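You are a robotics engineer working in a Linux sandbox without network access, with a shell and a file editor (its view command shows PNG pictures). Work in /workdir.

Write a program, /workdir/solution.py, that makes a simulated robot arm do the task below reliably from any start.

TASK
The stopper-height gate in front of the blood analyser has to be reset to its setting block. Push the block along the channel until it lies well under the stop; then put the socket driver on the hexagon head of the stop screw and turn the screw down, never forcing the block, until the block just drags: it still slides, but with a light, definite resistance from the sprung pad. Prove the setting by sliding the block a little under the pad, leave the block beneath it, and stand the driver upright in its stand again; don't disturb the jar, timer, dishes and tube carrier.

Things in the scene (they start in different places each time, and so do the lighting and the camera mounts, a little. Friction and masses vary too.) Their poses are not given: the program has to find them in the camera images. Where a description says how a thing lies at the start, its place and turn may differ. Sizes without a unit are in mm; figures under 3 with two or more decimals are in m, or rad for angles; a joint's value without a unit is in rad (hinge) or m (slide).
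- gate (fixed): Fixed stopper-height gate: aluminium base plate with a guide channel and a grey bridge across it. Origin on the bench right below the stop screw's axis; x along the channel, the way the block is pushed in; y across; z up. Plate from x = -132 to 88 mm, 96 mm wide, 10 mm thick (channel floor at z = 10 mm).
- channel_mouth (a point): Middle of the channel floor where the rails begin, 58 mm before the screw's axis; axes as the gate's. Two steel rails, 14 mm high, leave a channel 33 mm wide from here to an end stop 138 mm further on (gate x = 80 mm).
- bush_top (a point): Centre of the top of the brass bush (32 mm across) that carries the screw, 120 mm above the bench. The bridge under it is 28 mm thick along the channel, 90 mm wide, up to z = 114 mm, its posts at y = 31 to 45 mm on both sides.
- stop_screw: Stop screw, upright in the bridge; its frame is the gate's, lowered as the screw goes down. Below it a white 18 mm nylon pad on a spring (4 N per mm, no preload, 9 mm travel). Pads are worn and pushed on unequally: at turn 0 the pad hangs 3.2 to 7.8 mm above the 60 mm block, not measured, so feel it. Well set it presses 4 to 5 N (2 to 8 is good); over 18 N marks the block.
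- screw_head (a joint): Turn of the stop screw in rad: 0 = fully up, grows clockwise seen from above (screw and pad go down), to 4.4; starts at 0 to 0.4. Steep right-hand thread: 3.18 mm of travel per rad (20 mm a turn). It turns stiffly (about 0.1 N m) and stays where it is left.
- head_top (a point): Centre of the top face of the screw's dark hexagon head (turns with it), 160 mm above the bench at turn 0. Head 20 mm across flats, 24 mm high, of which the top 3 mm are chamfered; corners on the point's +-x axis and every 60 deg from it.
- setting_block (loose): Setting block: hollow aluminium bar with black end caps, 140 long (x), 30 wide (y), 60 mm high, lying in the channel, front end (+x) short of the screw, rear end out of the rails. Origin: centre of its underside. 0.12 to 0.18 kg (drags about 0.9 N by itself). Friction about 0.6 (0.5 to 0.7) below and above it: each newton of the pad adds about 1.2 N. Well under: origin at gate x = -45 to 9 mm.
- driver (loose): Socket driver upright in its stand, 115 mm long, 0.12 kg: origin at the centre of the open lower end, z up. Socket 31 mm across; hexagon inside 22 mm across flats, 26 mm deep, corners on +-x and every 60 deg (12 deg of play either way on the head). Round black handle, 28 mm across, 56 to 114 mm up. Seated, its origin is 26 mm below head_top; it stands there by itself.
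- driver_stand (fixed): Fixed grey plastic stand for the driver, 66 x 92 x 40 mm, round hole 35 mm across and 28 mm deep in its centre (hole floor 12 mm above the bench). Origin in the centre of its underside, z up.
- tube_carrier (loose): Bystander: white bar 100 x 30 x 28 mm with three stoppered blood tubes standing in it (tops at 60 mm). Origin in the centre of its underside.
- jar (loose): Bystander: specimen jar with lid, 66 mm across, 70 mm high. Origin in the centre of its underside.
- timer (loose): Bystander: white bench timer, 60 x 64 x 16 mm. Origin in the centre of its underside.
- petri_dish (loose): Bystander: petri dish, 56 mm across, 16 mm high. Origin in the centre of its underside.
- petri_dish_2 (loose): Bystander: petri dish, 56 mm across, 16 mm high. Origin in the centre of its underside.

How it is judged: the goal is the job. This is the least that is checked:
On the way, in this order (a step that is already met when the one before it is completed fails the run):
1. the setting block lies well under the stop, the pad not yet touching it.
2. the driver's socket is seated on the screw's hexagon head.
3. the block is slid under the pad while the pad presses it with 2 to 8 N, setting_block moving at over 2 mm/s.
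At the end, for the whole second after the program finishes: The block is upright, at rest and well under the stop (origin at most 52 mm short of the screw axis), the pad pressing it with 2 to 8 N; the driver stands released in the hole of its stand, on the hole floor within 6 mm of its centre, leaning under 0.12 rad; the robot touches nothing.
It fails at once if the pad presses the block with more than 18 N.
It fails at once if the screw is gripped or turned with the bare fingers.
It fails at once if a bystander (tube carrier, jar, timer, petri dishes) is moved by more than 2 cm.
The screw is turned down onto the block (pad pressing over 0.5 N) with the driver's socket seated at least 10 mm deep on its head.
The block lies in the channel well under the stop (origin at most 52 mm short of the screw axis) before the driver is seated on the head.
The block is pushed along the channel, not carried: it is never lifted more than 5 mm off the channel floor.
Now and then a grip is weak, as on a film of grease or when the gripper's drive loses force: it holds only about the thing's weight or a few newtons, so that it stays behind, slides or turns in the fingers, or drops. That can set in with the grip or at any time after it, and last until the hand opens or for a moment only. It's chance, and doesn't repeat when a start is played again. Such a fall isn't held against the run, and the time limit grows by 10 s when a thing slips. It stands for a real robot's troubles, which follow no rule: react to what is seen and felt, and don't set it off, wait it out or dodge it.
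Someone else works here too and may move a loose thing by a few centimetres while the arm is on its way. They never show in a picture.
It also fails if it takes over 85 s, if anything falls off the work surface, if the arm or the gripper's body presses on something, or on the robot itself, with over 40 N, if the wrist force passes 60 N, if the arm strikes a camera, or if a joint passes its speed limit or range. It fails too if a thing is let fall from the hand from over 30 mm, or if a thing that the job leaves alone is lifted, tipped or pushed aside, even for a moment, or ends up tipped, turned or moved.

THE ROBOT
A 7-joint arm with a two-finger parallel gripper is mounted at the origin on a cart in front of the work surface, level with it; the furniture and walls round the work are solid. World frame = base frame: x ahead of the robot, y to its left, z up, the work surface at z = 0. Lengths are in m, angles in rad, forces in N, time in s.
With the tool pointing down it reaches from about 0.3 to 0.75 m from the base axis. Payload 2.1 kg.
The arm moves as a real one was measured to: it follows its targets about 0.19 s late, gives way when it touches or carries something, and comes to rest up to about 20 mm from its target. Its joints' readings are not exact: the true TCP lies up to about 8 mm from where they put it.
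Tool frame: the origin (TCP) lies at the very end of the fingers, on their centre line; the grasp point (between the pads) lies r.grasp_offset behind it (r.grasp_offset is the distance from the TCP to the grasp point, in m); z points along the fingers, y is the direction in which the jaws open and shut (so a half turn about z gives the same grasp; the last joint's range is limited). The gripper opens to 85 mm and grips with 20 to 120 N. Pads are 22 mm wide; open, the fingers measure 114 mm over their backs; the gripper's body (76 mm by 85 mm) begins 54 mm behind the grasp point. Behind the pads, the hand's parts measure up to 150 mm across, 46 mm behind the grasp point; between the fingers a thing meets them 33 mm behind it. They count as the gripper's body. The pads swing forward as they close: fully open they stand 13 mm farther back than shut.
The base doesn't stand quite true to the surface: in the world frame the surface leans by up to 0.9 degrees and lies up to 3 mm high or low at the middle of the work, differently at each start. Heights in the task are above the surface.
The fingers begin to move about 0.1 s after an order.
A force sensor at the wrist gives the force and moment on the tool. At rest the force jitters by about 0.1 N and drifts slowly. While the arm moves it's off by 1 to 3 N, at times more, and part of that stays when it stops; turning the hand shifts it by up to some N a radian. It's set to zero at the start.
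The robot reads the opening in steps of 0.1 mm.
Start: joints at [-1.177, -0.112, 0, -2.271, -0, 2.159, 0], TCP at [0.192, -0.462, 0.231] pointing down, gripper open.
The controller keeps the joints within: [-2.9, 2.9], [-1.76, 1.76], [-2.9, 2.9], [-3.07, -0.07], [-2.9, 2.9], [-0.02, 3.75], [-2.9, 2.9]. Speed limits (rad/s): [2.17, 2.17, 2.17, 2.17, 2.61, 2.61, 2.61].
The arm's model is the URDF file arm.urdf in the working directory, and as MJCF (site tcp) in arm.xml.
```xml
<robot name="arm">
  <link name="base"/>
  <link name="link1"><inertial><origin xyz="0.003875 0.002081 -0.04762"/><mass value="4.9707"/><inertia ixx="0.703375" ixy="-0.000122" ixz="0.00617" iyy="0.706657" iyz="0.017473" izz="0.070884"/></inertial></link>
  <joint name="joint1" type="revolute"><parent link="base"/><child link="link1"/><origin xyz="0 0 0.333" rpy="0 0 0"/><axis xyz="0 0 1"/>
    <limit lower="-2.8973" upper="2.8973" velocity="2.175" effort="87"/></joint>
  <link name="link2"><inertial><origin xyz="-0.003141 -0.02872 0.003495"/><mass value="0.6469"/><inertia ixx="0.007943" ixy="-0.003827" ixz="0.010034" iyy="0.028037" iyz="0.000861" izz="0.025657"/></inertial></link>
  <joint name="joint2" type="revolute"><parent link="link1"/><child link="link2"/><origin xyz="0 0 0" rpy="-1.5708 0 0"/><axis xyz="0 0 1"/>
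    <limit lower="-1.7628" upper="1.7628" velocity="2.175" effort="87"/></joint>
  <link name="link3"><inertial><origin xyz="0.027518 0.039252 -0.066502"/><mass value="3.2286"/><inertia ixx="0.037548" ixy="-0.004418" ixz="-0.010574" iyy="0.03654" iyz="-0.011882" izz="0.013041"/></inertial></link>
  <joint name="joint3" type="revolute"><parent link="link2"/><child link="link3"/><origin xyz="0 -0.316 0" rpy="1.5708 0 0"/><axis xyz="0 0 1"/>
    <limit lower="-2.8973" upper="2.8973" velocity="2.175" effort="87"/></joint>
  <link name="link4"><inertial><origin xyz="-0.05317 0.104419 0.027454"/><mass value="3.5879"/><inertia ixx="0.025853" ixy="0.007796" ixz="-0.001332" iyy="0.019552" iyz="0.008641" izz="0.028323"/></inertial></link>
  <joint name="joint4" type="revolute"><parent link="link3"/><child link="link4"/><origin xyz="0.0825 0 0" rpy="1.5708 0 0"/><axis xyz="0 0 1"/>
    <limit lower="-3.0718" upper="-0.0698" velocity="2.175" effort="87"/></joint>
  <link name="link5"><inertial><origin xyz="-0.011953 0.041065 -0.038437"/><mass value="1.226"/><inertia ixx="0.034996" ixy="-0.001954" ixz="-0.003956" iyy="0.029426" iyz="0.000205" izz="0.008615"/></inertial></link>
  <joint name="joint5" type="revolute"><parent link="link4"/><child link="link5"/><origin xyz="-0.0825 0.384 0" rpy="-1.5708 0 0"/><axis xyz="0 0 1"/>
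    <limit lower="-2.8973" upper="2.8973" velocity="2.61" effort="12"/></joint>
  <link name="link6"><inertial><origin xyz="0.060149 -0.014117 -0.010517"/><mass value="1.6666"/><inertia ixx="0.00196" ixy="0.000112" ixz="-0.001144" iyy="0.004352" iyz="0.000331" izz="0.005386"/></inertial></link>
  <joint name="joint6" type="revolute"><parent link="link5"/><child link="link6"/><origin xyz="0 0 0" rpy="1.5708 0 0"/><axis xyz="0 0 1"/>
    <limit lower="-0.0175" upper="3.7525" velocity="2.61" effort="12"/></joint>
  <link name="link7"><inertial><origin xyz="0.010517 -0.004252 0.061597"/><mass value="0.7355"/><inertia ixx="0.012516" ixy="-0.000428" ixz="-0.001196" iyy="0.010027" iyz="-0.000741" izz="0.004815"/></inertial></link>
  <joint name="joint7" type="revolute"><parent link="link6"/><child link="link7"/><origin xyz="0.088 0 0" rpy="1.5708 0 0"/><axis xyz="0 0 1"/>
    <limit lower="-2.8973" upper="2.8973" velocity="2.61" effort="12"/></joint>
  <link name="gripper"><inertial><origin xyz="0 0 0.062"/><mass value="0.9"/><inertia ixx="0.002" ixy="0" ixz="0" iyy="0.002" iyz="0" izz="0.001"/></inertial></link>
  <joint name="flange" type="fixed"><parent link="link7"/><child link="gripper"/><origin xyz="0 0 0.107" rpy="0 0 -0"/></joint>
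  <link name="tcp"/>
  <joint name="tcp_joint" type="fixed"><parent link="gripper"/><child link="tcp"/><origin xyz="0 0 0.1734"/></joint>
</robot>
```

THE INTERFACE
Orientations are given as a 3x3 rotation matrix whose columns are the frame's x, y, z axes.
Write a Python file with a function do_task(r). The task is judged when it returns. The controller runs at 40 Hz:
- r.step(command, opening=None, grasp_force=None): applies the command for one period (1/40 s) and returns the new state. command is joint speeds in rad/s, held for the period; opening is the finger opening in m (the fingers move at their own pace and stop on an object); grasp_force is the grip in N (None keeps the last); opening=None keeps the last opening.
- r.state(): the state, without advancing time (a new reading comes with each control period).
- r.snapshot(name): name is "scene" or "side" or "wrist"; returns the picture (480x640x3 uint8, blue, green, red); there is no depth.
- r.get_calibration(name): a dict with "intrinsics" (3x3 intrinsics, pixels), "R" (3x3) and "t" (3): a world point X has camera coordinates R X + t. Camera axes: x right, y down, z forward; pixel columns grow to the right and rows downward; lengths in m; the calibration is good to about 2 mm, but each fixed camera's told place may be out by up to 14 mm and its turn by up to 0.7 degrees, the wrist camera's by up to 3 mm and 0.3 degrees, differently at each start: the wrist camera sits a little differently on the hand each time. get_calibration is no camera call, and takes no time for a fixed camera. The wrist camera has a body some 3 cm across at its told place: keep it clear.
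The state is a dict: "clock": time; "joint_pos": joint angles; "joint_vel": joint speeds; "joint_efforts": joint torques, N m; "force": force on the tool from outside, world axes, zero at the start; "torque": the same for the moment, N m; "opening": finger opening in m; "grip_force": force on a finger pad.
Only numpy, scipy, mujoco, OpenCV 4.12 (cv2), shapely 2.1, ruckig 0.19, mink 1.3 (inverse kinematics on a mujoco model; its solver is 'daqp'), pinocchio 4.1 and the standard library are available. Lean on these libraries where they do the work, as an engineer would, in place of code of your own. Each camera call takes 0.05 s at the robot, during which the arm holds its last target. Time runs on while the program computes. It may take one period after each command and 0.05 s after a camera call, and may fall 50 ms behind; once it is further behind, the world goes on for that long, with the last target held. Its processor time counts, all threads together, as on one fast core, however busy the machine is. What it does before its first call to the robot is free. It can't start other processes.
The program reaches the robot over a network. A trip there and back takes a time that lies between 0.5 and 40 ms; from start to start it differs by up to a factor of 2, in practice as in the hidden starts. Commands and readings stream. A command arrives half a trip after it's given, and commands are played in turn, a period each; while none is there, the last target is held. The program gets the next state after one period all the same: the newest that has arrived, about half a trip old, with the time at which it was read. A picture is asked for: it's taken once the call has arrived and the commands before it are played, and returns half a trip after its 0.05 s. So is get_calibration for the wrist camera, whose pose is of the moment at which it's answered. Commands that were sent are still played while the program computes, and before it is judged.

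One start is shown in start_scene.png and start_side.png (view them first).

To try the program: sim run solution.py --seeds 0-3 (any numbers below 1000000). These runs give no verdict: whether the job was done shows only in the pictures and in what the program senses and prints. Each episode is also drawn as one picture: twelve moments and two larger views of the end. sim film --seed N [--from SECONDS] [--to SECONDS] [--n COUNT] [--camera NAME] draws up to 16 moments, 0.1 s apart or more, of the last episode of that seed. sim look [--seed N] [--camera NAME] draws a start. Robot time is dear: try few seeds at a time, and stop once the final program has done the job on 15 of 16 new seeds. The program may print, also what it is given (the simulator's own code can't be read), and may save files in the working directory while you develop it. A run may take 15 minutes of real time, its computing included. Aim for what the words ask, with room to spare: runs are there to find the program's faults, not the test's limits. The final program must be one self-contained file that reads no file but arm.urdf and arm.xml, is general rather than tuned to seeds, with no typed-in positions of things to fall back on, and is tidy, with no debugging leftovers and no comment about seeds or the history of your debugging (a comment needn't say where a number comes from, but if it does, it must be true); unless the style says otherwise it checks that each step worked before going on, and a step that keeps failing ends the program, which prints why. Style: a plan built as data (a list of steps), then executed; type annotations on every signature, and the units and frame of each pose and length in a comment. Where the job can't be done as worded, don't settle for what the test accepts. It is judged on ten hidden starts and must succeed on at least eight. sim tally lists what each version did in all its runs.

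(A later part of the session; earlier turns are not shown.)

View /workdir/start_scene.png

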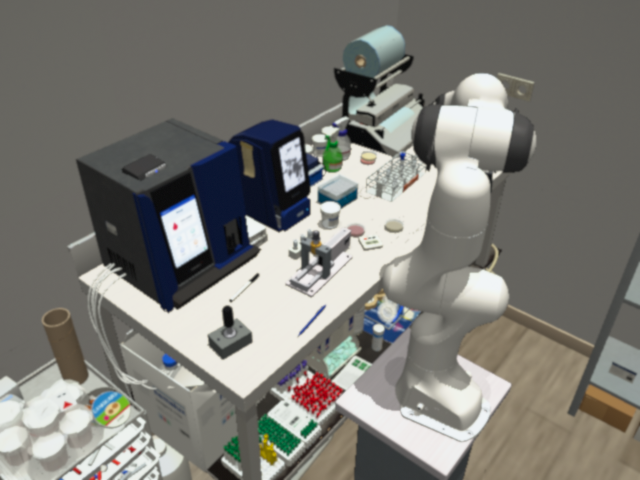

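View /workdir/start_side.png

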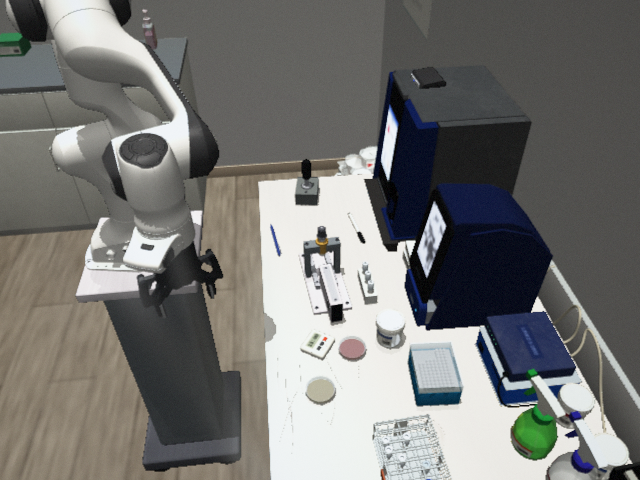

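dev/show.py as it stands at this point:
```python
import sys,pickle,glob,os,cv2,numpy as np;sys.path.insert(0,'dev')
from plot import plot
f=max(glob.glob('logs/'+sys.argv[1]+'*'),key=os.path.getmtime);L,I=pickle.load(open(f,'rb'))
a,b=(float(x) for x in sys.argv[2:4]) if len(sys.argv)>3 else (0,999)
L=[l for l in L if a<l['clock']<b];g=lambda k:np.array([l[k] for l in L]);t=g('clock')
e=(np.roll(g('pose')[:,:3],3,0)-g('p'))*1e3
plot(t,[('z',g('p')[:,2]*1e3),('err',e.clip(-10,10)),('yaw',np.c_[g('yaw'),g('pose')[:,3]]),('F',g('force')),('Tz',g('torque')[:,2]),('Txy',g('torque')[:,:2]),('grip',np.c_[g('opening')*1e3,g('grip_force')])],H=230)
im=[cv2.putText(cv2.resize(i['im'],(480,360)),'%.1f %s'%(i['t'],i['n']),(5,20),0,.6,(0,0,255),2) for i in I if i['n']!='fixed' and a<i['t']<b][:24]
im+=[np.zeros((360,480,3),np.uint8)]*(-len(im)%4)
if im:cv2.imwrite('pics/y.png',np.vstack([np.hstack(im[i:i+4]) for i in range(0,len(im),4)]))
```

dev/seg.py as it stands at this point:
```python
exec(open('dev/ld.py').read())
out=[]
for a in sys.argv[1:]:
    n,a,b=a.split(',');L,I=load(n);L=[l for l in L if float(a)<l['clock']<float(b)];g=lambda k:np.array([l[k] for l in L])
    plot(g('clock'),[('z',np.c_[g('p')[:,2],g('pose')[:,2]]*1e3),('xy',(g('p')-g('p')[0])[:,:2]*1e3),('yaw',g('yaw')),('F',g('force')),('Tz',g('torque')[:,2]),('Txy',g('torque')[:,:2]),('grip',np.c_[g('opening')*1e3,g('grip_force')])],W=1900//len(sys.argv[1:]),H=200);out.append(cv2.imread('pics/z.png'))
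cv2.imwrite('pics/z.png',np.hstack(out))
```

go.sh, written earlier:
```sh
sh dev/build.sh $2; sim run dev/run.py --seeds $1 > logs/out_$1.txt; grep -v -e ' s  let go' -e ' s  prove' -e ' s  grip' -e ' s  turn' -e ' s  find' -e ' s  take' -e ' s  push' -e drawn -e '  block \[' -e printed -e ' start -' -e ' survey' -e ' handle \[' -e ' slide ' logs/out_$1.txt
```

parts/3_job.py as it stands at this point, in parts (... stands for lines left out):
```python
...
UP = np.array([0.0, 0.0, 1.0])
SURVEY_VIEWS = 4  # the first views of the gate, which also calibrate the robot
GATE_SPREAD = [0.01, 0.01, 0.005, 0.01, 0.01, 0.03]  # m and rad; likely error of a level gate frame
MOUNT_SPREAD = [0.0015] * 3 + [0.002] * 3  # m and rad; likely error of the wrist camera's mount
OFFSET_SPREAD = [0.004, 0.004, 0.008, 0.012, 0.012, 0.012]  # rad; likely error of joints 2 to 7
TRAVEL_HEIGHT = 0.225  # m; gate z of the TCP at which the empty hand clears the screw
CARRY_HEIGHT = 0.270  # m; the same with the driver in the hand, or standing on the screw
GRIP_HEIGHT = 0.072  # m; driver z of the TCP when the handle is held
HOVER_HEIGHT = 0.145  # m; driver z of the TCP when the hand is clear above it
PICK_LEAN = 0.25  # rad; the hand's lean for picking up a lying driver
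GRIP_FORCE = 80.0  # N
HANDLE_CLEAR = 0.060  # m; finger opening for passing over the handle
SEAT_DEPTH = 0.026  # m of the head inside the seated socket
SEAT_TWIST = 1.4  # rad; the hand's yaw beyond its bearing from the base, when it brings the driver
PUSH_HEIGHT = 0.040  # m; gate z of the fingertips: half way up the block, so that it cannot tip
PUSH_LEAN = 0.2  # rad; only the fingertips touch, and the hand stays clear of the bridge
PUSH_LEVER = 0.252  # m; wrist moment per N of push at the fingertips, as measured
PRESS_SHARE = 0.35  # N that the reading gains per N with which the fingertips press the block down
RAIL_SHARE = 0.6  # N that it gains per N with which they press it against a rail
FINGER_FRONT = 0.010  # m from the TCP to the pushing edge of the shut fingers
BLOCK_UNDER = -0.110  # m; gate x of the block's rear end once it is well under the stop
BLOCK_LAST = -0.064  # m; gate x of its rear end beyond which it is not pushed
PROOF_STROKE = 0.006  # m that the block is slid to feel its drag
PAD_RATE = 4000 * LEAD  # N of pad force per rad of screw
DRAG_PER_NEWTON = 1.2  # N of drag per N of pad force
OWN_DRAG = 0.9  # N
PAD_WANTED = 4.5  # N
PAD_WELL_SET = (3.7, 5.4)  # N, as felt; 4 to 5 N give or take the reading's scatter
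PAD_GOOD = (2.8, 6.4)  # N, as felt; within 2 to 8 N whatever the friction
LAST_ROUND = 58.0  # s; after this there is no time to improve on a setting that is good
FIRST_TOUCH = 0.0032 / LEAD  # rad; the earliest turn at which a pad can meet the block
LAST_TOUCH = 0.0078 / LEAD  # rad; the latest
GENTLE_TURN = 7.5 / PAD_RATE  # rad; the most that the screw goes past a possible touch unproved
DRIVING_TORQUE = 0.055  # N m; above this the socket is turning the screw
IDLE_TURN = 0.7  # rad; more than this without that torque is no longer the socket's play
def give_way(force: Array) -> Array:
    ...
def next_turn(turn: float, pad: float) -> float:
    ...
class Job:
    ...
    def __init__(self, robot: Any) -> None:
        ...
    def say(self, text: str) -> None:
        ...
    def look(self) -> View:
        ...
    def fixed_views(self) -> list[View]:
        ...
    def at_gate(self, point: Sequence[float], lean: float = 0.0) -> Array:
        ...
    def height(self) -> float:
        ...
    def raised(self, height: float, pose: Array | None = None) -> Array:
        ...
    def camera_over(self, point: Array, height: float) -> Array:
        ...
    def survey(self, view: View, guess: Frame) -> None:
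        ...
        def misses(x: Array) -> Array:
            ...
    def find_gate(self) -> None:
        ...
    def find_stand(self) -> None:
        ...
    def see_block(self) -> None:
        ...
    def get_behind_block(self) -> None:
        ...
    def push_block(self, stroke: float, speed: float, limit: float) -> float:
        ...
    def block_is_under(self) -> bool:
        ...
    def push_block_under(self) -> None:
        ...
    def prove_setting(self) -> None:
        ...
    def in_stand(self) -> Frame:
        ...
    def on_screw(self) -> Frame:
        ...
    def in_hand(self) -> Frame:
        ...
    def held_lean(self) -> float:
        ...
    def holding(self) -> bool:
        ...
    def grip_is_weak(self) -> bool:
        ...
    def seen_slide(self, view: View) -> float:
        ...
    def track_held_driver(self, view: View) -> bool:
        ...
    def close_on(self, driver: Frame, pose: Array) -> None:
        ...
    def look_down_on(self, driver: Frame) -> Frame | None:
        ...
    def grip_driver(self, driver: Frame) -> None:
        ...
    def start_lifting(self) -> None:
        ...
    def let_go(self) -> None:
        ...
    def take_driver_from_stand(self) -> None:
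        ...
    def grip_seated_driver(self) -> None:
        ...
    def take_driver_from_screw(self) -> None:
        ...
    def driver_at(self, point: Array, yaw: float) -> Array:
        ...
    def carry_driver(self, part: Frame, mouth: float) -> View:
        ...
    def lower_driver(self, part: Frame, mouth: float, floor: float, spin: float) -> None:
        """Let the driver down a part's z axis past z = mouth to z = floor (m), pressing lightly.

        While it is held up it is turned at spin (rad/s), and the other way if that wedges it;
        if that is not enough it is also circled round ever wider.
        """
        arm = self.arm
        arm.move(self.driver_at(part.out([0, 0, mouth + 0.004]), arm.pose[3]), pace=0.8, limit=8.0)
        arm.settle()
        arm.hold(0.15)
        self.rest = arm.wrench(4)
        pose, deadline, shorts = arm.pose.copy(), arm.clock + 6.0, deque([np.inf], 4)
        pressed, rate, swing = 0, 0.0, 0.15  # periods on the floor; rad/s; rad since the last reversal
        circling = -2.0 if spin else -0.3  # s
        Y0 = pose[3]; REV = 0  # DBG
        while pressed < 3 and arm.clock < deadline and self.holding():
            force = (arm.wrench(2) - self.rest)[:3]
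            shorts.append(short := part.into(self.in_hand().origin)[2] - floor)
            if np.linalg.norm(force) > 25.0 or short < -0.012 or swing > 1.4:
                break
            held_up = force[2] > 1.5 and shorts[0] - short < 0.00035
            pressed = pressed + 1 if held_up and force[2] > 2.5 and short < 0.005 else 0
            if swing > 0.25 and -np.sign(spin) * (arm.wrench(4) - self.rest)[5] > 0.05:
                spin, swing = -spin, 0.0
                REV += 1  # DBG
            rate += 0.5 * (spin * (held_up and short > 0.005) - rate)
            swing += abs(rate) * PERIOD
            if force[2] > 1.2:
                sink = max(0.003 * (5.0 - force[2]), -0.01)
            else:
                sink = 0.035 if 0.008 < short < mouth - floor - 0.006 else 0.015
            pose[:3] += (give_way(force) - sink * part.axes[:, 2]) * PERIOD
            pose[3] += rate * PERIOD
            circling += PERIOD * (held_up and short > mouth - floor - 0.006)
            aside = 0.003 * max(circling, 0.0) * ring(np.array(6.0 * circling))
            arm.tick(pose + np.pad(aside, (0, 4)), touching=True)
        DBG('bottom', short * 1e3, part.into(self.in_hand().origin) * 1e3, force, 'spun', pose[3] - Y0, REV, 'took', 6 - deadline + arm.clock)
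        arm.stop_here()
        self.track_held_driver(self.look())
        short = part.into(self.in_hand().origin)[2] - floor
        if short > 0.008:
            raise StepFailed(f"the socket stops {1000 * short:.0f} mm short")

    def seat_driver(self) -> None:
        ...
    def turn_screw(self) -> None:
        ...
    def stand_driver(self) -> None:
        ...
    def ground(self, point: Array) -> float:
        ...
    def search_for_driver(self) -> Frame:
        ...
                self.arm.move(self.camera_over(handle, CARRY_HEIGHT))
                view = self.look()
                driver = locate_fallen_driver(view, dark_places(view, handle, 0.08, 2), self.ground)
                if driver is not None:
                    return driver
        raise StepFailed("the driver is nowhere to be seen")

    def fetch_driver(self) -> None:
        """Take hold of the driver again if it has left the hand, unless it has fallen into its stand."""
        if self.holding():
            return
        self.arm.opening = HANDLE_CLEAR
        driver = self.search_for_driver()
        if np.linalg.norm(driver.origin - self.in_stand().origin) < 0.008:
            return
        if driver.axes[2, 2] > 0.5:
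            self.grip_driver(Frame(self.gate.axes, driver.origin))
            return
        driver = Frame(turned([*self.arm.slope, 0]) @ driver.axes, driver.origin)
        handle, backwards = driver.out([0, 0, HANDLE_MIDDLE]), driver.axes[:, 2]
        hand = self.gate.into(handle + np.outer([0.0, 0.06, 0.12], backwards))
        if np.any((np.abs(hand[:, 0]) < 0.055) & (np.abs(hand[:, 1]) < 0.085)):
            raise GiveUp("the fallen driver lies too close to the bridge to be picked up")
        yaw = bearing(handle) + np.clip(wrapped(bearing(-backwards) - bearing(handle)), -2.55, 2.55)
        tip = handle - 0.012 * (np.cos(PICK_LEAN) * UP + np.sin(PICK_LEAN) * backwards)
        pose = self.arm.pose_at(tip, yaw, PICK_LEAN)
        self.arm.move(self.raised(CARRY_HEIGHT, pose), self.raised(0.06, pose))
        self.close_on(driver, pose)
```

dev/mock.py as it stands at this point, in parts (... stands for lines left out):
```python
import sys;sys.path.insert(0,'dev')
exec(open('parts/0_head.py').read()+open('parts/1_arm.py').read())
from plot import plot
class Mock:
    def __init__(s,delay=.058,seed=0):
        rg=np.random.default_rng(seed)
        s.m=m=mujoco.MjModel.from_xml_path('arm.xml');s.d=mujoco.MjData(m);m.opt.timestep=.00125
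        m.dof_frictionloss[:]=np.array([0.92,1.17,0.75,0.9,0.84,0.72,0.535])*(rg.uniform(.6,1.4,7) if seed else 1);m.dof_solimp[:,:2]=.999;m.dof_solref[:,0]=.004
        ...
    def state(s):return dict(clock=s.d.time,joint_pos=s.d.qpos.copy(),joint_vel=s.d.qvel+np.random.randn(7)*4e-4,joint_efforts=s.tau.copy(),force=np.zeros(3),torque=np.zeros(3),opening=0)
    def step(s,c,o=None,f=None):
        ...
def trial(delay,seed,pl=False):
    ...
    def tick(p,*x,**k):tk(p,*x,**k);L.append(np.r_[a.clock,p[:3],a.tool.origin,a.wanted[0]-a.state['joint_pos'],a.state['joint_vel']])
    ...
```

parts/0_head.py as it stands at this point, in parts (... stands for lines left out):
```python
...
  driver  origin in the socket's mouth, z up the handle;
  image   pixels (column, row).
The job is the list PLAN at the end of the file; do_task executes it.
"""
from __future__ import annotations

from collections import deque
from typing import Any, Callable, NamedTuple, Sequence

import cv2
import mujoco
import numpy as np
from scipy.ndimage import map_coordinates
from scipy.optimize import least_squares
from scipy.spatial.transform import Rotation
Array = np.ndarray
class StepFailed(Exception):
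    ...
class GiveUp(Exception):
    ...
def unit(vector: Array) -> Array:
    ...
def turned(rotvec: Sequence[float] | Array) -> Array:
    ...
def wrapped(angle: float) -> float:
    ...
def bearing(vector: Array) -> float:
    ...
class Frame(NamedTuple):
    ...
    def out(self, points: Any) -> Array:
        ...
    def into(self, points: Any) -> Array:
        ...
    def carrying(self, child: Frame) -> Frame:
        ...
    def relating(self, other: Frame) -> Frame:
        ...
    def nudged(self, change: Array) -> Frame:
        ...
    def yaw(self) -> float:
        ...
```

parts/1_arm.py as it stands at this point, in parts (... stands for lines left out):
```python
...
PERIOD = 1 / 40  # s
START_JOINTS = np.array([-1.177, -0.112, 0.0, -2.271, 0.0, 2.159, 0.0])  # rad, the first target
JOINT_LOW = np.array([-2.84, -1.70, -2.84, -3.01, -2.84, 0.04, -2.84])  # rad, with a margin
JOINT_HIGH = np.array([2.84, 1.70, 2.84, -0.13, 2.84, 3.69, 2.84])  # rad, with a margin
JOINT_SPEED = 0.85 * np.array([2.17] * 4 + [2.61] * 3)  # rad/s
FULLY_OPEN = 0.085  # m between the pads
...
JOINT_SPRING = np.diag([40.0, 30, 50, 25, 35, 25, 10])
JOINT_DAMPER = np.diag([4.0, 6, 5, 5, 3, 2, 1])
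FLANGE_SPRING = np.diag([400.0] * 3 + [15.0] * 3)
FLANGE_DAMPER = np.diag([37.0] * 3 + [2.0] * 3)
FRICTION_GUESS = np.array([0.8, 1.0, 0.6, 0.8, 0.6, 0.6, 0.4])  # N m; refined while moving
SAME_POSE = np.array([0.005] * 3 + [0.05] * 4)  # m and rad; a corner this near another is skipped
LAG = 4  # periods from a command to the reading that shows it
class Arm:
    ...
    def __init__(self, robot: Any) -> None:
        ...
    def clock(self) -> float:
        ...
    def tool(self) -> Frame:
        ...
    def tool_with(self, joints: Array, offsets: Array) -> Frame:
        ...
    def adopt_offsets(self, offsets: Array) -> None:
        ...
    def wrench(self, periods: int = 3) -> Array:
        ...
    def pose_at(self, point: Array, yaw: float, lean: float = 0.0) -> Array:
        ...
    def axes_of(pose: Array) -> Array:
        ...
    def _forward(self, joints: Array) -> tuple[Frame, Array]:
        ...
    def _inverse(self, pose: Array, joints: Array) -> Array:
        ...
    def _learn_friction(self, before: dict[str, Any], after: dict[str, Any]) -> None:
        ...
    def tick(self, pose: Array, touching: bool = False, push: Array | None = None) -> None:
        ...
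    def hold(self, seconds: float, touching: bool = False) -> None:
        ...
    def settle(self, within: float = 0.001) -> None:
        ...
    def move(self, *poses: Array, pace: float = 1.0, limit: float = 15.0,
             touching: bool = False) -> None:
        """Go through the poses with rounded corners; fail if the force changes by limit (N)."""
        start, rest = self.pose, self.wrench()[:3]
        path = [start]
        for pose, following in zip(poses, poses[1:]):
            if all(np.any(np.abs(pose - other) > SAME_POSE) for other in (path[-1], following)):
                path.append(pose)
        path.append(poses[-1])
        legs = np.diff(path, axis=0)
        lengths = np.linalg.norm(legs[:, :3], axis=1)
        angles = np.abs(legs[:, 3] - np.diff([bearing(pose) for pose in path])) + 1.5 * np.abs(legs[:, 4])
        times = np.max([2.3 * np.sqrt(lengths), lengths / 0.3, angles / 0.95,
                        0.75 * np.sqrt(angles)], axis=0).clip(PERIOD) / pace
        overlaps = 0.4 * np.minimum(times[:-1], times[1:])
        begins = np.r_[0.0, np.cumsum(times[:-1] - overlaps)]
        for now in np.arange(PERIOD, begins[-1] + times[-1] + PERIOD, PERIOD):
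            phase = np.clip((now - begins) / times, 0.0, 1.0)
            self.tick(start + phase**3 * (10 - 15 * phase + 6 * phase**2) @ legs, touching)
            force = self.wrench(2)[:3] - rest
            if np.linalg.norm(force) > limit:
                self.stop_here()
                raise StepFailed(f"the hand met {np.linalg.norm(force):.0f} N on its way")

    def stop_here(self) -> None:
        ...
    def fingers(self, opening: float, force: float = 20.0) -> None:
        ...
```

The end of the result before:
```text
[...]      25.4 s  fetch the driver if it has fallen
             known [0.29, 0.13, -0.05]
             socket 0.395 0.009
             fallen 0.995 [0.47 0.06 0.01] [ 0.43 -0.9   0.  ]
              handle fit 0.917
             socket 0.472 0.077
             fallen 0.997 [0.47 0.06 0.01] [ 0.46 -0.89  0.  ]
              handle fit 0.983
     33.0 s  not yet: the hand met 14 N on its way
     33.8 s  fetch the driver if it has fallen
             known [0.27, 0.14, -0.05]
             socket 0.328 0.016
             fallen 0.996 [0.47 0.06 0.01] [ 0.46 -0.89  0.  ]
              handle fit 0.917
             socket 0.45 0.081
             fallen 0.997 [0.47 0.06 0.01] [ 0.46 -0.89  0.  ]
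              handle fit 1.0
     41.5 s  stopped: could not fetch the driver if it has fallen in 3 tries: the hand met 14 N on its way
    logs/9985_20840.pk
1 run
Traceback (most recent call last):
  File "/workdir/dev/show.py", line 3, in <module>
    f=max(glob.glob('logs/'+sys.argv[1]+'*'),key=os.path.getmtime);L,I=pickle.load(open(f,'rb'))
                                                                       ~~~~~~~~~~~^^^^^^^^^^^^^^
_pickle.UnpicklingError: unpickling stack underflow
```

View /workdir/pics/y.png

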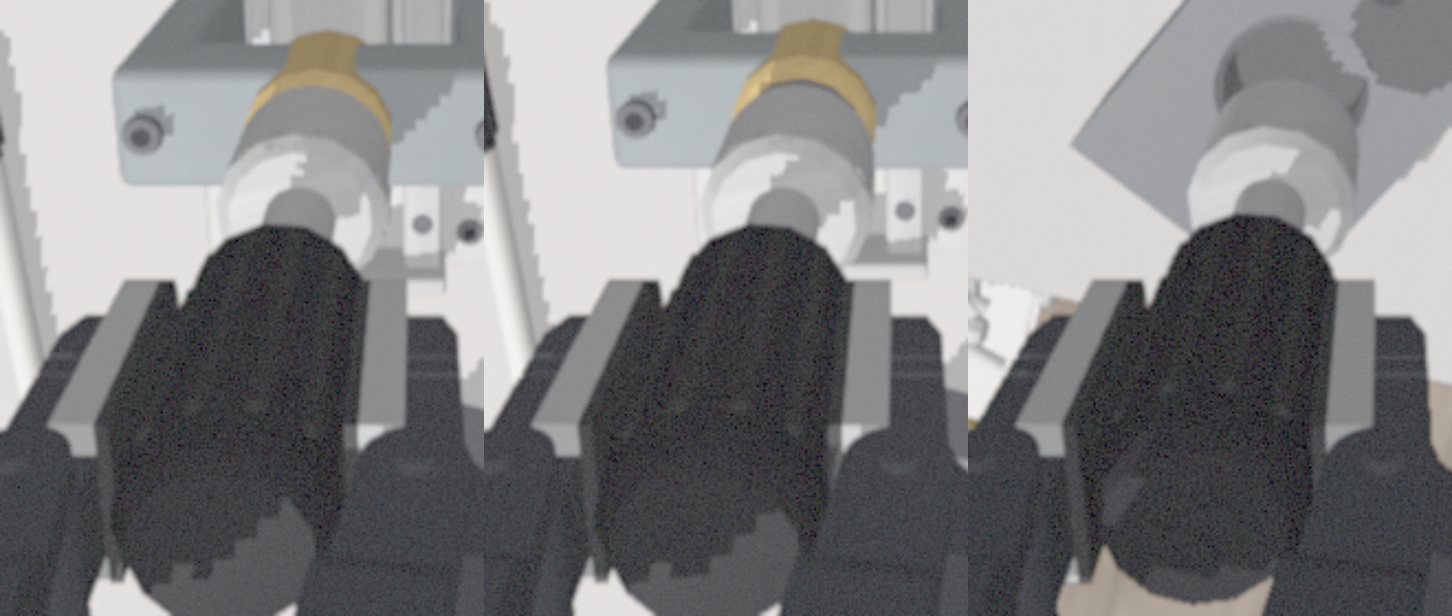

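```bash
cd /workdir; sed -i "s/+'\*')/+'*.pk')/" dev/show.py dev/ld.py; python3 dev/show.py '' 18 25; sim film --seed 8 --from 23.8 --to 24.6 --n 4 --camera scene; python3 - <<'E'
exec(open('dev/ld.py').read())
L,I=load();g=I[-1]['gate']
for l in L:
    if 24.15<l['clock']<24.5:print(g.into(l['p'])*1e3,l['force'],l['torque'],l['yaw'])
E
```

View /workdir/pics/y.png

```text
picture: /workdir/pics/part_0_8.png
[103.69 -74.12  43.9 ] [0.36 1.31 1.33] [-0.46 -0.32  0.02] 2.011006429777799
[103.62 -74.29  40.24] [0.19 1.4  0.57] [-0.47 -0.33  0.01] 2.0111570428466155
[103.54 -74.48  36.34] [0.78 1.37 0.18] [-0.48 -0.33  0.01] 2.0113275064279192
[103.48 -74.71  32.32] [0.74 1.64 0.27] [-0.49 -0.34  0.01] 2.011518780666937
[103.42 -74.92  28.21] [1.31 1.28 0.28] [-0.5  -0.35  0.01] 2.011701067598132
[103.37 -75.12  24.16] [ 1.31  0.7  -0.28] [-0.51 -0.36  0.02] 2.011937824404354
[103.3  -75.26  20.21] [ 0.26  1.28 -0.34] [-0.49 -0.37 -0.01] 2.012266974251423
[103.2  -75.35  16.48] [ 0.63  1.41 -1.14] [-0.5  -0.36  0.02] 2.0125531678685475
[103.08 -75.39  13.03] [ 0.33  1.62 -1.07] [-0.52 -0.38  0.02] 2.012534655877192
[102.95 -75.41   9.95] [ 0.73  1.92 -0.99] [-0.52 -0.37  0.01] 2.012286754934516
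[102.86 -75.45   7.39] [-2.65  0.2  31.99] [0.47 2.51 0.22] 2.011852766067318
[102.9  -75.87   7.18] [-7.12 -0.05 15.57] [-0.22  3.1   0.45] 2.011927829196293
[102.91 -76.44   7.7 ] [-1.    1.19  6.14] [-0.36  0.63  0.16] 2.0117877794662298
```

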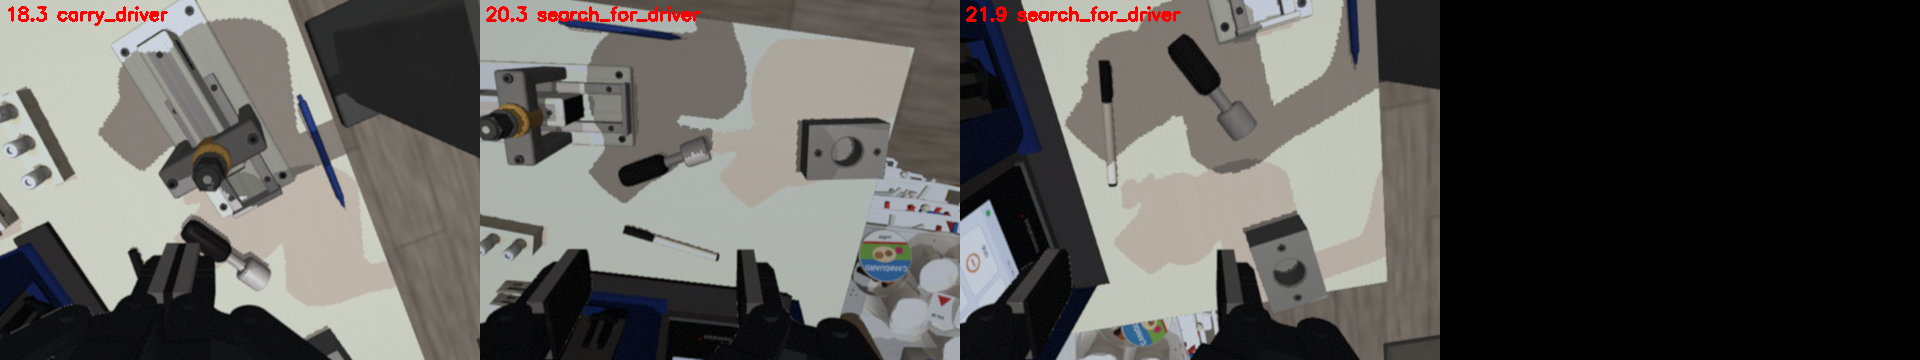

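```bash
cd /workdir; python3 - <<'E'
s=open('parts/3_job.py').read()
a=s.index("    def fetch_driver")
s=s[:a]+'''    def grip_lying_driver(self, driver: Frame) -> None:
        """Take the lying driver (world frame) across its handle, the socket ahead of the hand."""
        arm = self.arm
        handle, backwards = driver.out([0, 0, HANDLE_MIDDLE]), driver.axes[:, 2]
        hand = self.gate.into(handle + np.outer([0.0, 0.06, 0.12], backwards))
        if np.any((np.abs(hand[:, 0]) < 0.055) & (np.abs(hand[:, 1]) < 0.085)):
            raise GiveUp("the fallen driver lies too close to the bridge to be picked up")
        yaw = bearing(handle) + np.clip(wrapped(bearing(-backwards) - bearing(handle)), -2.55, 2.55)
        tip = handle - 0.012 * (np.cos(PICK_LEAN) * UP + np.sin(PICK_LEAN) * backwards)
        pose = arm.pose_at(tip, yaw, PICK_LEAN)
        arm.opening = 0.042
        arm.move(self.raised(CARRY_HEIGHT, pose), self.raised(self.gate.into(tip)[2] + 0.04, pose))
        try:
            arm.move(pose, pace=0.35, limit=4.0)
        except StepFailed:  # a fingertip has come down on the gate's plate, or on something higher
            if arm.pose[2] > tip[2] + 0.008:
                raise
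            pose[2] = arm.pose[2] + 0.001
        axes = turned([*arm.slope, 0]) @ driver.axes
        self.close_on(Frame(axes, handle - HANDLE_MIDDLE * axes[:, 2]), pose)

    def fetch_driver(self) -> None:
        """Take hold of the driver again if it has left the hand, unless it has fallen into its stand."""
        if self.holding():
            return
        self.arm.opening = HANDLE_CLEAR
        driver = self.search_for_driver()
        if driver.axes[2, 2] < 0.5:
            self.grip_lying_driver(driver)
        elif np.linalg.norm(driver.origin - self.in_stand().origin) > 0.008:
            self.grip_driver(Frame(self.gate.axes, driver.origin))


'''
open('parts/3_job.py','w').write(s)
E
sh dev/go.sh 8-11 dev/x2.py
```

```text
seed 8: ran (50.36 s, 0.58 s of it while the program computed)
  peaks (forces smoothed over 0.04 s; joint_speed as a share of its limit): {'wrist_N': 7.62, 'joint_speed': 0.69}
      4.3 s  gate at [ 0.44 -0.12  0.  ], yaw 1.64, screw at 0.08 rad
     12.7 s  stand at [ 0.45  0.22 -0.  ]
             coarse [-3.47 -2.61  1.67]
              handle fit 0.983
     15.7 s  seat the driver on the screw
     18.3 s  not yet: the driver is not in the hand
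     18.3 s  fetch the driver if it has fallen
             known [0.28, 0.14, -0.03]
             socket 0.423 0.017
             fallen 0.995 [0.47 0.06 0.01] [ 0.43 -0.9   0.  ]
              handle fit 0.933
             socket 0.639 0.054
             fallen 0.998 [0.47 0.06 0.01] [ 0.43 -0.9   0.  ]
              handle fit 1.0
     25.8 s  stand the driver in its stand
             bottom 5.09 [ 2.49 -0.42 17.09] [-1.66 -0.88  4.92] spun 0.0 0 took 6.0
              handle fit 0.933
     41.5 s  the driver stands in its stand, its handle 1.4 mm off the centre
              handle fit 0.95
     43.5 s  seat the driver on the screw
             blockspot True 0.914
             bottom 0.194 [  0.46  -0.03 134.04] [-2.15 -0.57  4.96] spun 0.0 0 took 1.9
     49.0 s  done
    logs/9985_20938.pk
seed 9: ran (40.27 s, 0.94 s of it while the program computed)
  peaks (forces smoothed over 0.04 s; joint_speed as a share of its limit): {'wrist_N': 6.86, 'joint_speed': 0.69}
      4.1 s  gate at [ 0.47 -0.11  0.  ], yaw 1.64, screw at 0.05 rad
     11.9 s  stand at [ 0.51  0.13 -0.  ]
             coarse [2.61 0.61 0.45]
              handle fit 0.95
     14.7 s  seat the driver on the screw
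     17.3 s  not yet: the driver is not in the hand
     17.3 s  fetch the driver if it has fallen
             known [0.16, 0.03, 0.03]
             socket 0.393 0.007
             fallen 0.871 [0.55 0.03 0.01] [ 0.18 -0.98  0.  ]
              handle fit 0.967
             socket 0.702 0.004
             fallen 0.93 [0.55 0.03 0.01] [ 0.18 -0.98  0.  ]
              handle fit 0.917
     23.1 s  not yet: the hand met 4 N on its way
     24.0 s  fetch the driver if it has fallen
             known [0.16, 0.04, 0.04]
             socket 0.195 0.009
             fallen 0.872 [0.55 0.03 0.01] [ 0.22 -0.98  0.  ]
              handle fit 0.967
             socket 0.678 0.003
             fallen 0.929 [0.55 0.03 0.01] [ 0.18 -0.98  0.  ]
              handle fit 0.933
     30.9 s  not yet: the hand met 4 N on its way
     31.9 s  fetch the driver if it has fallen
             known [0.16, 0.04, 0.04]
             socket 0.201 0.008
             fallen 0.87 [0.55 0.03 0.01] [ 0.22 -0.98  0.  ]
              handle fit 0.983
             socket 0.675 0.004
             fallen 0.929 [0.55 0.03 0.01] [ 0.18 -0.98  0.  ]
              handle fit 0.933
     39.0 s  stopped: could not fetch the driver if it has fallen in 3 tries: the hand met 4 N on its way
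    logs/6483_20938.pk
seed 10: ran (43.17 s, 0.76 s of it while the program computed)
  peaks (forces smoothed over 0.04 s; joint_speed as a share of its limit): {'wrist_N': 9.95, 'joint_speed': 0.69}
      4.0 s  gate at [ 0.46 -0.18  0.  ], yaw 1.44, screw at 0.20 rad
     12.1 s  stand at [0.45 0.15 0.  ]
             coarse [-1.4   6.26 -0.12]
              handle fit 0.983
     15.3 s  seat the driver on the screw
     17.9 s  not yet: the driver is not in the hand
     17.9 s  fetch the driver if it has fallen
             known [0.19, 0.0, 0.0]
             socket 0.276 0.009
             fallen 0.899 [0.53 0.04 0.02] [ 0.43 -0.9   0.  ]
              handle fit 0.833
             socket 0.361 0.005
             fallen 0.995 [0.54 0.04 0.02] [ 0.39 -0.92  0.  ]
              handle fit 0.917
     24.3 s  not yet: the hand met 8 N on its way
     25.2 s  fetch the driver if it has fallen
             known [0.19, 0.0, 0.0]
             socket 0.298 0.01
             fallen 0.916 [0.53 0.04 0.02] [ 0.43 -0.9   0.  ]
              handle fit 0.833
             socket 0.699 0.005
             fallen 0.998 [0.53 0.04 0.02] [ 0.43 -0.9   0.  ]
              handle fit 1.0
     33.0 s  not yet: the hand met 8 N on its way
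     33.9 s  fetch the driver if it has fallen
             known [0.19, 0.0, 0.0]
             socket 0.306 0.011
             fallen 0.932 [0.53 0.04 0.02] [ 0.43 -0.9   0.  ]
              handle fit 0.85
             socket 0.785 0.007
             fallen 0.998 [0.53 0.04 0.02] [ 0.43 -0.9   0.  ]
              handle fit 1.0
     41.8 s  stopped: could not fetch the driver if it has fallen in 3 tries: the hand met 5 N on its way
    logs/4461_20938.pk
seed 11: ran (47.68 s, 0.57 s of it while the program computed)
  peaks (forces smoothed over 0.04 s; joint_speed as a share of its limit): {'wrist_N': 12.02, 'joint_speed': 0.85}
      4.3 s  gate at [ 0.46 -0.01 -0.  ], yaw 1.40, screw at 0.33 rad
     12.6 s  stand at [ 0.44  0.19 -0.01]
             coarse [ 4.23 16.39  0.16]
              handle fit 0.967
     15.3 s  seat the driver on the screw
     17.6 s  not yet: the driver is not in the hand
     17.6 s  fetch the driver if it has fallen
             known [0.25, 0.17, 0.04]
             socket 0.025 0.48
             fallen 0.995 [0.42 0.11 0.01] [-0.89  0.46  0.  ]
              handle fit 1.0
             socket 0.038 0.169
             fallen 0.995 [0.43 0.11 0.01] [-0.9   0.43  0.  ]
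              handle fit 0.983
     26.8 s  stand the driver in its stand
             bottom 3.906 [-0.91 -0.28 15.9 ] [-1.29 -0.11  3.25] spun 0.0 0 took 1.525
              handle fit 0.967
     38.3 s  the driver stands in its stand, its handle 2.6 mm off the centre
              handle fit 0.95
     40.6 s  seat the driver on the screw
             blockspot True 0.925
             bottom 0.208 [  0.5    0.44 133.17] [-1.32 -0.59  4.69] spun 0.11 0 took 2.45
     46.3 s  done
    logs/2187_20938.pk
4 run
```

```bash
cd /workdir; python3 dev/seg.py 6483,21.5,23.5 4461,23,24.7 9985,25.8,41.6; python3 - <<'E'
exec(open('dev/ld.py').read())
o=[]
for n in('6483','4461'):
    L,I=load(n);o+=[i['im'] for i in I if i['n'].startswith('search')][1:2]
cv2.imwrite('pics/y.png',np.hstack(o))
E
ls -t pics | head -4
```

View /workdir/pics/z.png

View /workdir/pics/y.png

```text
y.png
z.png
film_45_11.png
film_45_10.png
```

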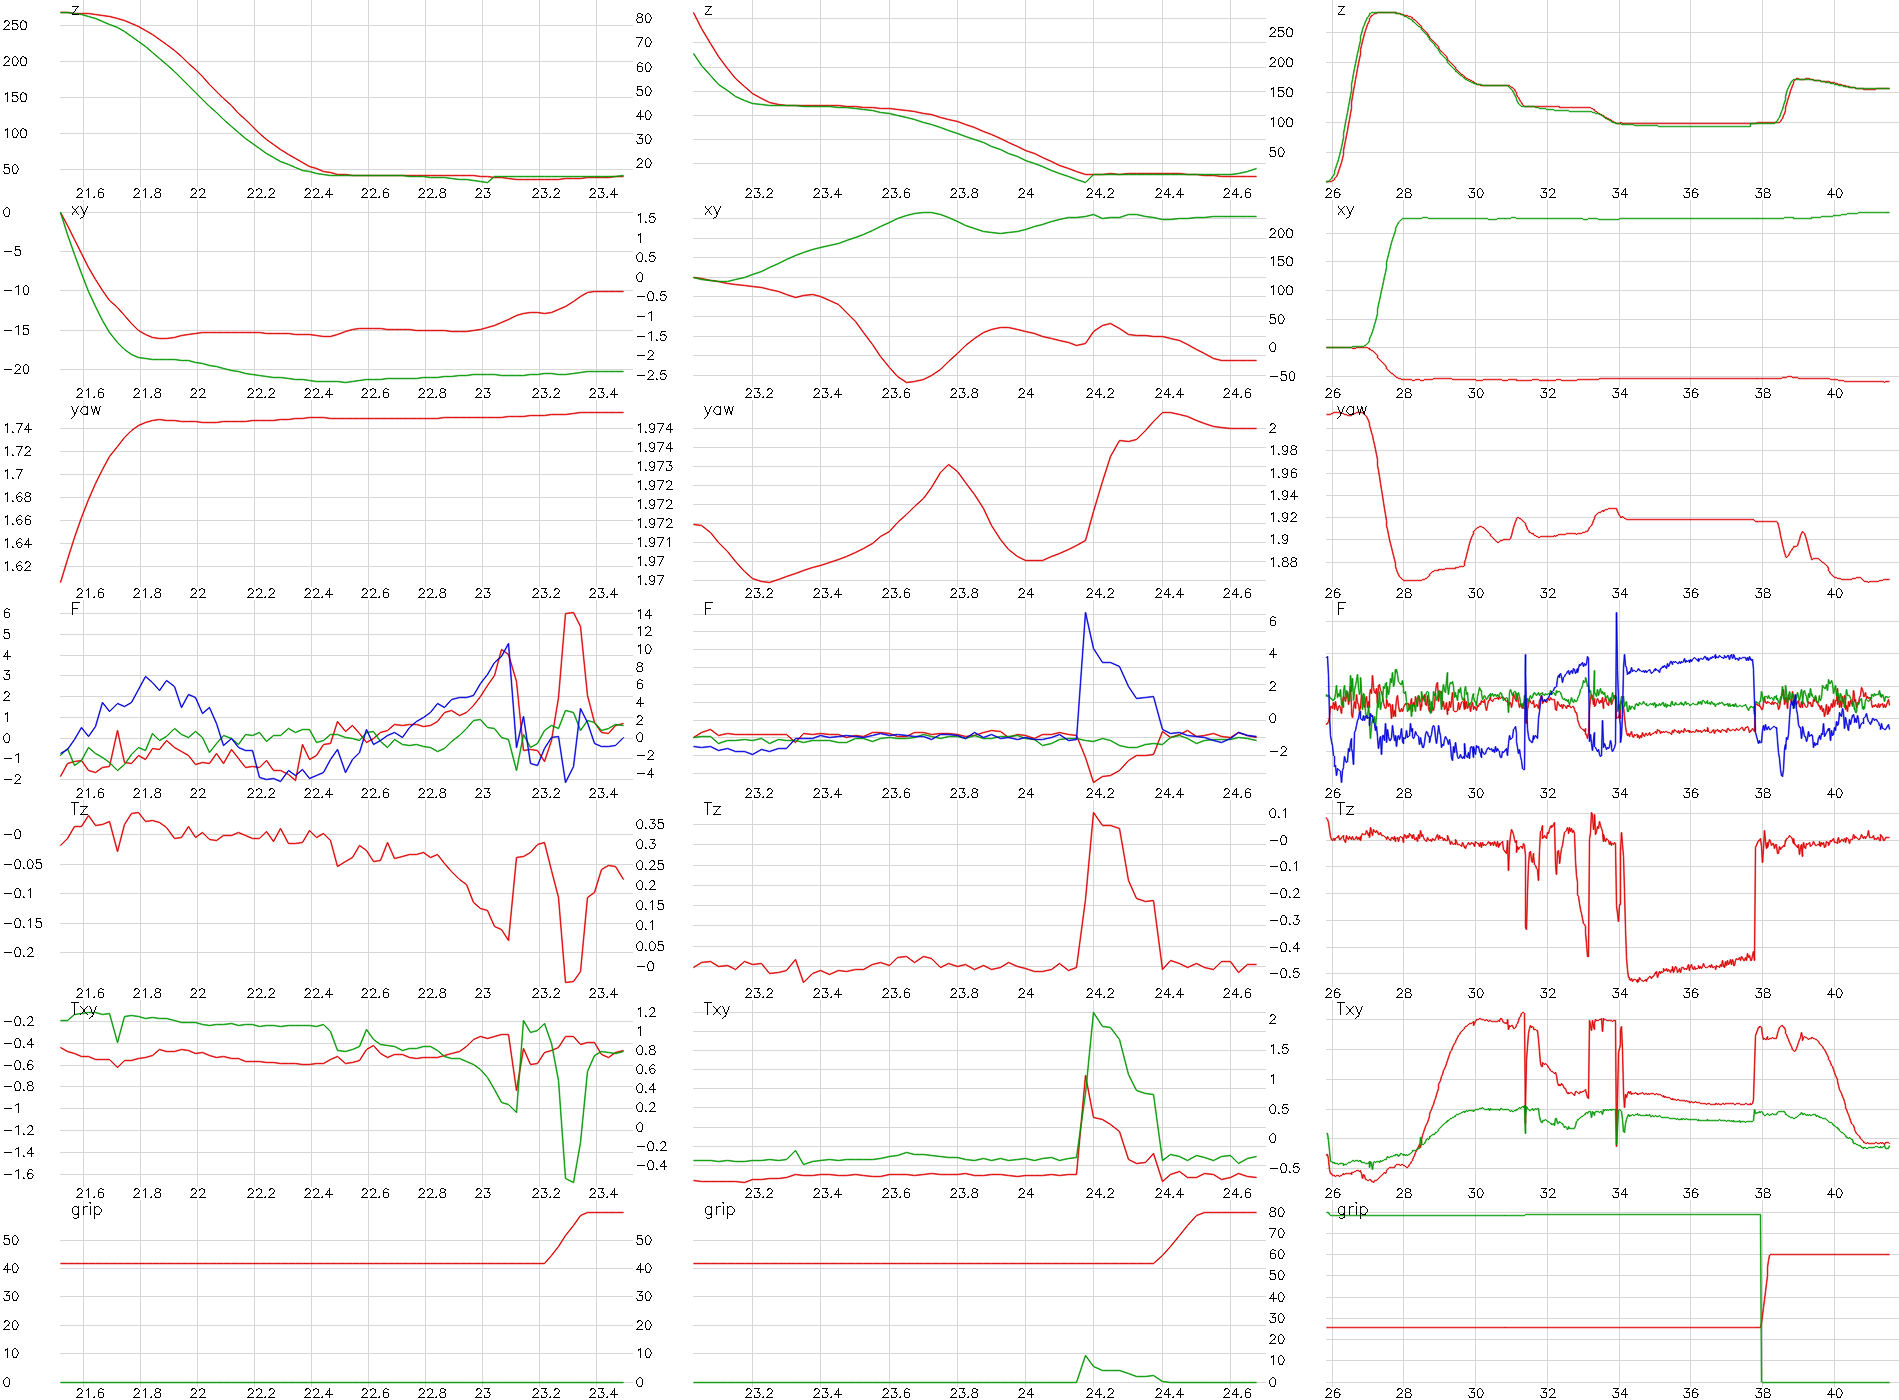

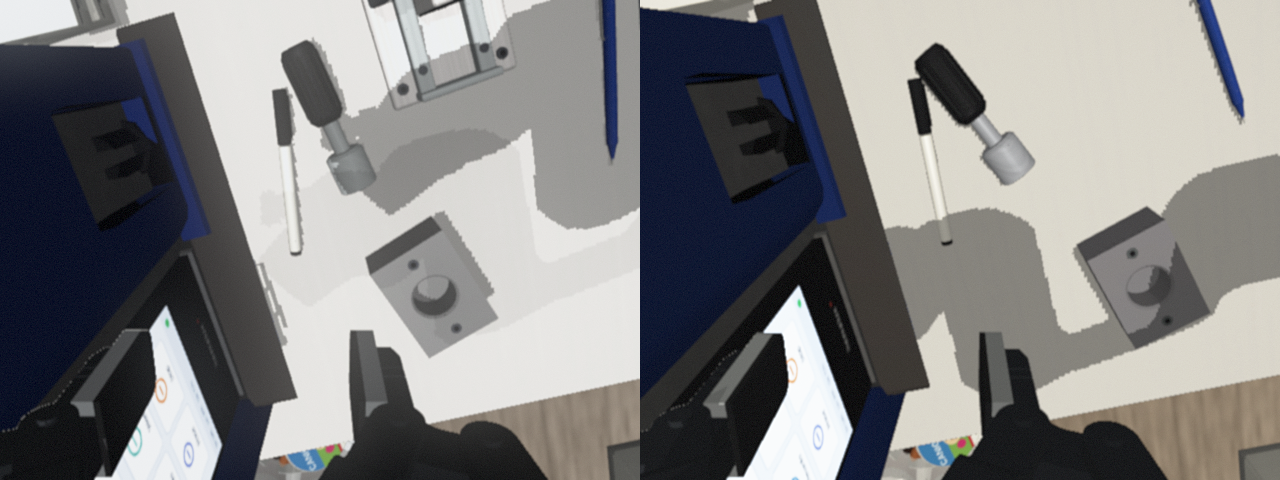

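```bash
cd /workdir; python3 - <<'E'
s=open('parts/3_job.py').read()
a=s.index("        tip = handle - 0.012");b=s.index("        axes = turned([*arm.slope")
s=s[:a]+'''        pose = arm.pose_at(handle - 0.012 * (UP + backwards), yaw, PICK_LEAN)
        arm.opening = 0.042
        arm.move(self.raised(CARRY_HEIGHT, pose), self.raised(self.gate.into(handle)[2] + 0.035, pose))
        arm.settle(0.002)
        try:
            arm.move(pose, pace=0.4, limit=4.0, touching=True)
        except StepFailed:  # something lies beside the handle: go on with the fingers close in
            arm.fingers(0.031)
            with suppress(StepFailed):
                arm.move(pose, pace=0.3, limit=12.0, touching=True)
            arm.stop_here()
            if arm.pose[2] > handle[2] + 0.002:
                raise
            pose = arm.pose
'''+s[b:]
s=s.replace("short < 0.005 else","short < 0.007 else").replace("short > 0.005)","short > 0.007)")
open('parts/3_job.py','w').write(s)
s=open('parts/0_head.py').read().replace("from typing","from contextlib import suppress\nfrom typing");open('parts/0_head.py','w').write(s)
s=open('parts/1_arm.py').read().replace("1.5 * np.abs(legs","1.1 * np.abs(legs");open('parts/1_arm.py','w').write(s)
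E
sed -i "s/-e ' slide '/-e ' slide ' -e 'handle fit' -e '  socket' -e coarse/" dev/go.sh
sh dev/go.sh 9-10 dev/x2.py
cat > dev/x3.py <<'E'
_tk=Arm.tick;_n=[0];_tf=Job.take_driver_from_screw
def _arm(j):_tf(j);_n[:]=[1,j.arm.pose[:3].copy(),(.003,.03,.13)[int(abs(j.gate.origin[0])*1e5)%3]];print('drop after',_n[2])
def _tick(s,p,*a,**k):
    if 1<=_n[0]<12 and np.linalg.norm(p[:3]-_n[1])>_n[2]:
        _n[0]+=1;s.opening=.034;_tk(s,p,*a,**k);s.opening=0.
    else:_tk(s,p,*a,**k)
Arm.tick=_tick
PLAN[5:]=[LET_GO,Step('x',_arm,[LET_GO]),STAND_DRIVER]
E
sh dev/go.sh 17-20 dev/x3.py
```

```text
seed 9: ran (42.83 s, 0.57 s of it while the program computed)
  peaks (forces smoothed over 0.04 s; joint_speed as a share of its limit): {'wrist_N': 10.59, 'joint_speed': 0.69}
      4.1 s  gate at [ 0.47 -0.11  0.  ], yaw 1.64, screw at 0.05 rad
     11.9 s  stand at [ 0.51  0.13 -0.  ]
     14.7 s  seat the driver on the screw
     17.3 s  not yet: the driver is not in the hand
     17.3 s  fetch the driver if it has fallen
             known [0.16, 0.04, 0.03]
             fallen 0.783 [0.55 0.03 0.01] [ 0.22 -0.98  0.  ]
             fallen 0.901 [0.55 0.03 0.01] [ 0.18 -0.98  0.  ]
     25.3 s  stand the driver in its stand
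             bottom 6.394 [ 0.71 -0.39 18.57] [-0.82  0.56  3.58] spun 0.0 0 took 1.4
     34.3 s  the driver stands in its stand, its handle 2.3 mm off the centre
     36.4 s  seat the driver on the screw
             blockspot True 0.909
             bottom 0.065 [  0.43  -0.24 133.98] [-1.52 -0.36  4.08] spun 0.0 0 took 1.825
     41.5 s  done
    logs/6483_21072.pk
seed 10: ran (22.68 s, 0.48 s of it while the program computed)
  peaks (forces smoothed over 0.04 s; joint_speed as a share of its limit): {'wrist_N': 2.69, 'joint_speed': 0.69}
      4.0 s  gate at [ 0.46 -0.18  0.  ], yaw 1.44, screw at 0.20 rad
     12.3 s  stand at [0.45 0.15 0.  ]
     15.2 s  seat the driver on the screw
     17.8 s  not yet: the driver is not in the hand
     17.8 s  fetch the driver if it has fallen
             known [0.2, 0.01, 0.0]
             fallen 0.997 [0.51 0.02 0.01] [ 0.04 -1.    0.  ]
             fallen 0.998 [0.51 0.03 0.01] [ 0.04 -1.    0.  ]
     21.4 s  stopped: the fallen driver lies too close to the bridge to be picked up
    logs/4461_21073.pk
2 run
seed 17: ran (44.55 s, 0.42 s of it while the program computed)
  peaks (forces smoothed over 0.04 s; joint_speed as a share of its limit): {'wrist_N': 7.71, 'joint_speed': 0.69}
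      4.5 s  gate at [ 0.45 -0.07  0.  ], yaw 1.51, screw at 0.30 rad
     12.8 s  stand at [0.41 0.11 0.01]
     15.6 s  not yet: the grip is weak
     19.4 s  seat the driver on the screw
             blockspot True 0.921
             bottom 0.295 [ -0.48  -0.33 133.44] [-1.08  0.53  4.52] spun 0.11 0 took 2.125
     26.1 s  x
    drop after 0.003
     29.1 s  stand the driver in its stand
     31.4 s  not yet: the driver is not in the hand
     31.4 s  fetch the driver if it has fallen
             known [0.2, 1.0, 0.45]
     36.7 s  stand the driver in its stand
             bottom -0.085 [-0.21 -1.06 12.05] [-2.92 -0.77  8.5 ] spun 0.0 0 took 2.025
     43.2 s  the driver stands in its stand, its handle 1.3 mm off the centre
     43.2 s  done
    logs/8620_21154.pk
seed 18: ran (45.79 s, 0.59 s of it while the program computed)
  peaks (forces smoothed over 0.04 s; joint_speed as a share of its limit): {'wrist_N': 8.49, 'joint_speed': 0.73}
      4.2 s  gate at [ 0.52 -0.12  0.  ], yaw 1.42, screw at 0.25 rad
     12.0 s  stand at [0.47 0.1  0.01]
     15.0 s  seat the driver on the screw
             blockspot True 0.919
             bottom 1.44 [ -0.13   1.25 134.64] [-0.94  0.3   3.37] spun 0.0 0 took 1.65
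     21.4 s  x
    drop after 0.13
     24.0 s  stand the driver in its stand
     26.6 s  not yet: the driver is not in the hand
     26.6 s  fetch the driver if it has fallen
             known [0.17, 0.1, 0.17]
             fallen 0.998 [0.37 0.27 0.02] [ 0.39 -0.92  0.  ]
             fallen 0.993 [0.37 0.27 0.02] [ 0.43 -0.9   0.  ]
     33.7 s  stand the driver in its stand
             bottom 5.984 [ 2.14 -0.64 17.98] [-1.89  1.14  2.77] spun 0.0 0 took 2.8
     44.4 s  the driver stands in its stand, its handle 1.1 mm off the centre
     44.4 s  done
    logs/7264_21154.pk
seed 19: ran (52.01 s, 1.47 s of it while the program computed)
  peaks (forces smoothed over 0.04 s; joint_speed as a share of its limit): {'wrist_N': 4.14, 'joint_speed': 0.69}
      5.2 s  gate at [0.48 0.06 0.  ], yaw 1.41, screw at 0.11 rad
     13.4 s  stand at [0.57 0.22 0.  ]
     16.4 s  seat the driver on the screw
             blockspot True 0.922
             bottom -0.815 [  0.56   0.02 132.83] [-1.19  1.77  4.62] spun 0.385 0 took 3.3
     24.1 s  x
    drop after 0.13
     27.6 s  stand the driver in its stand
     29.8 s  not yet: the driver is not in the hand
     29.8 s  fetch the driver if it has fallen
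             known [0.19, 0.04, 0.04]
             fallen 0.607 [0.48 0.12 0.03] [ 0.22 -0.98  0.  ]
             known [0.29, 0.35, 0.33]
             fallen 0.545 [0.22 0.45 0.02] [ 0.98 -0.22  0.  ]
             known [0.27, 0.17, 0.26]
             fallen 0.573 [ 0.46 -0.07  0.  ] [0. 0. 1.]
     36.9 s  not yet: the driver is nowhere to be seen
     37.2 s  fetch the driver if it has fallen
             known [0.19, 0.04, 0.04]
             fallen 0.609 [0.48 0.12 0.03] [ 0.22 -0.98  0.  ]
             known [0.29, 0.35, 0.33]
             fallen 0.526 [0.22 0.45 0.02] [ 0.97 -0.26  0.  ]
             known [0.27, 0.17, 0.27]
             fallen 0.643 [ 0.5  -0.18  0.01] [-0.57  0.82  0.  ]
     43.6 s  not yet: the driver is nowhere to be seen
     44.1 s  fetch the driver if it has fallen
             known [0.18, 0.04, 0.04]
             fallen 0.612 [0.48 0.12 0.03] [ 0.22 -0.98  0.  ]
             known [0.29, 0.35, 0.33]
             fallen 0.532 [0.22 0.45 0.02] [ 0.97 -0.26  0.  ]
             known [0.27, 0.16, 0.27]
             fallen 0.573 [ 0.46 -0.07  0.  ] [0. 0. 1.]
     50.7 s  stopped: could not fetch the driver if it has fallen in 3 tries: the driver is nowhere to be seen
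    logs/1708_21154.pk
seed 20: stopped at 11.52 s: the arm or the gripper's body pressed on something with over 40 N (gripper body on blood_analyser_c0) (11.52 s, 0.32 s of it while the program computed)
  peaks (forces smoothed over 0.04 s; joint_speed as a share of its limit): {'wrist_N': 32.76, 'joint_speed': 0.86}
      4.3 s  gate at [ 0.45  0.03 -0.  ], yaw 1.56, screw at 0.27 rad
    logs/5205_21154.pk
4 run
```

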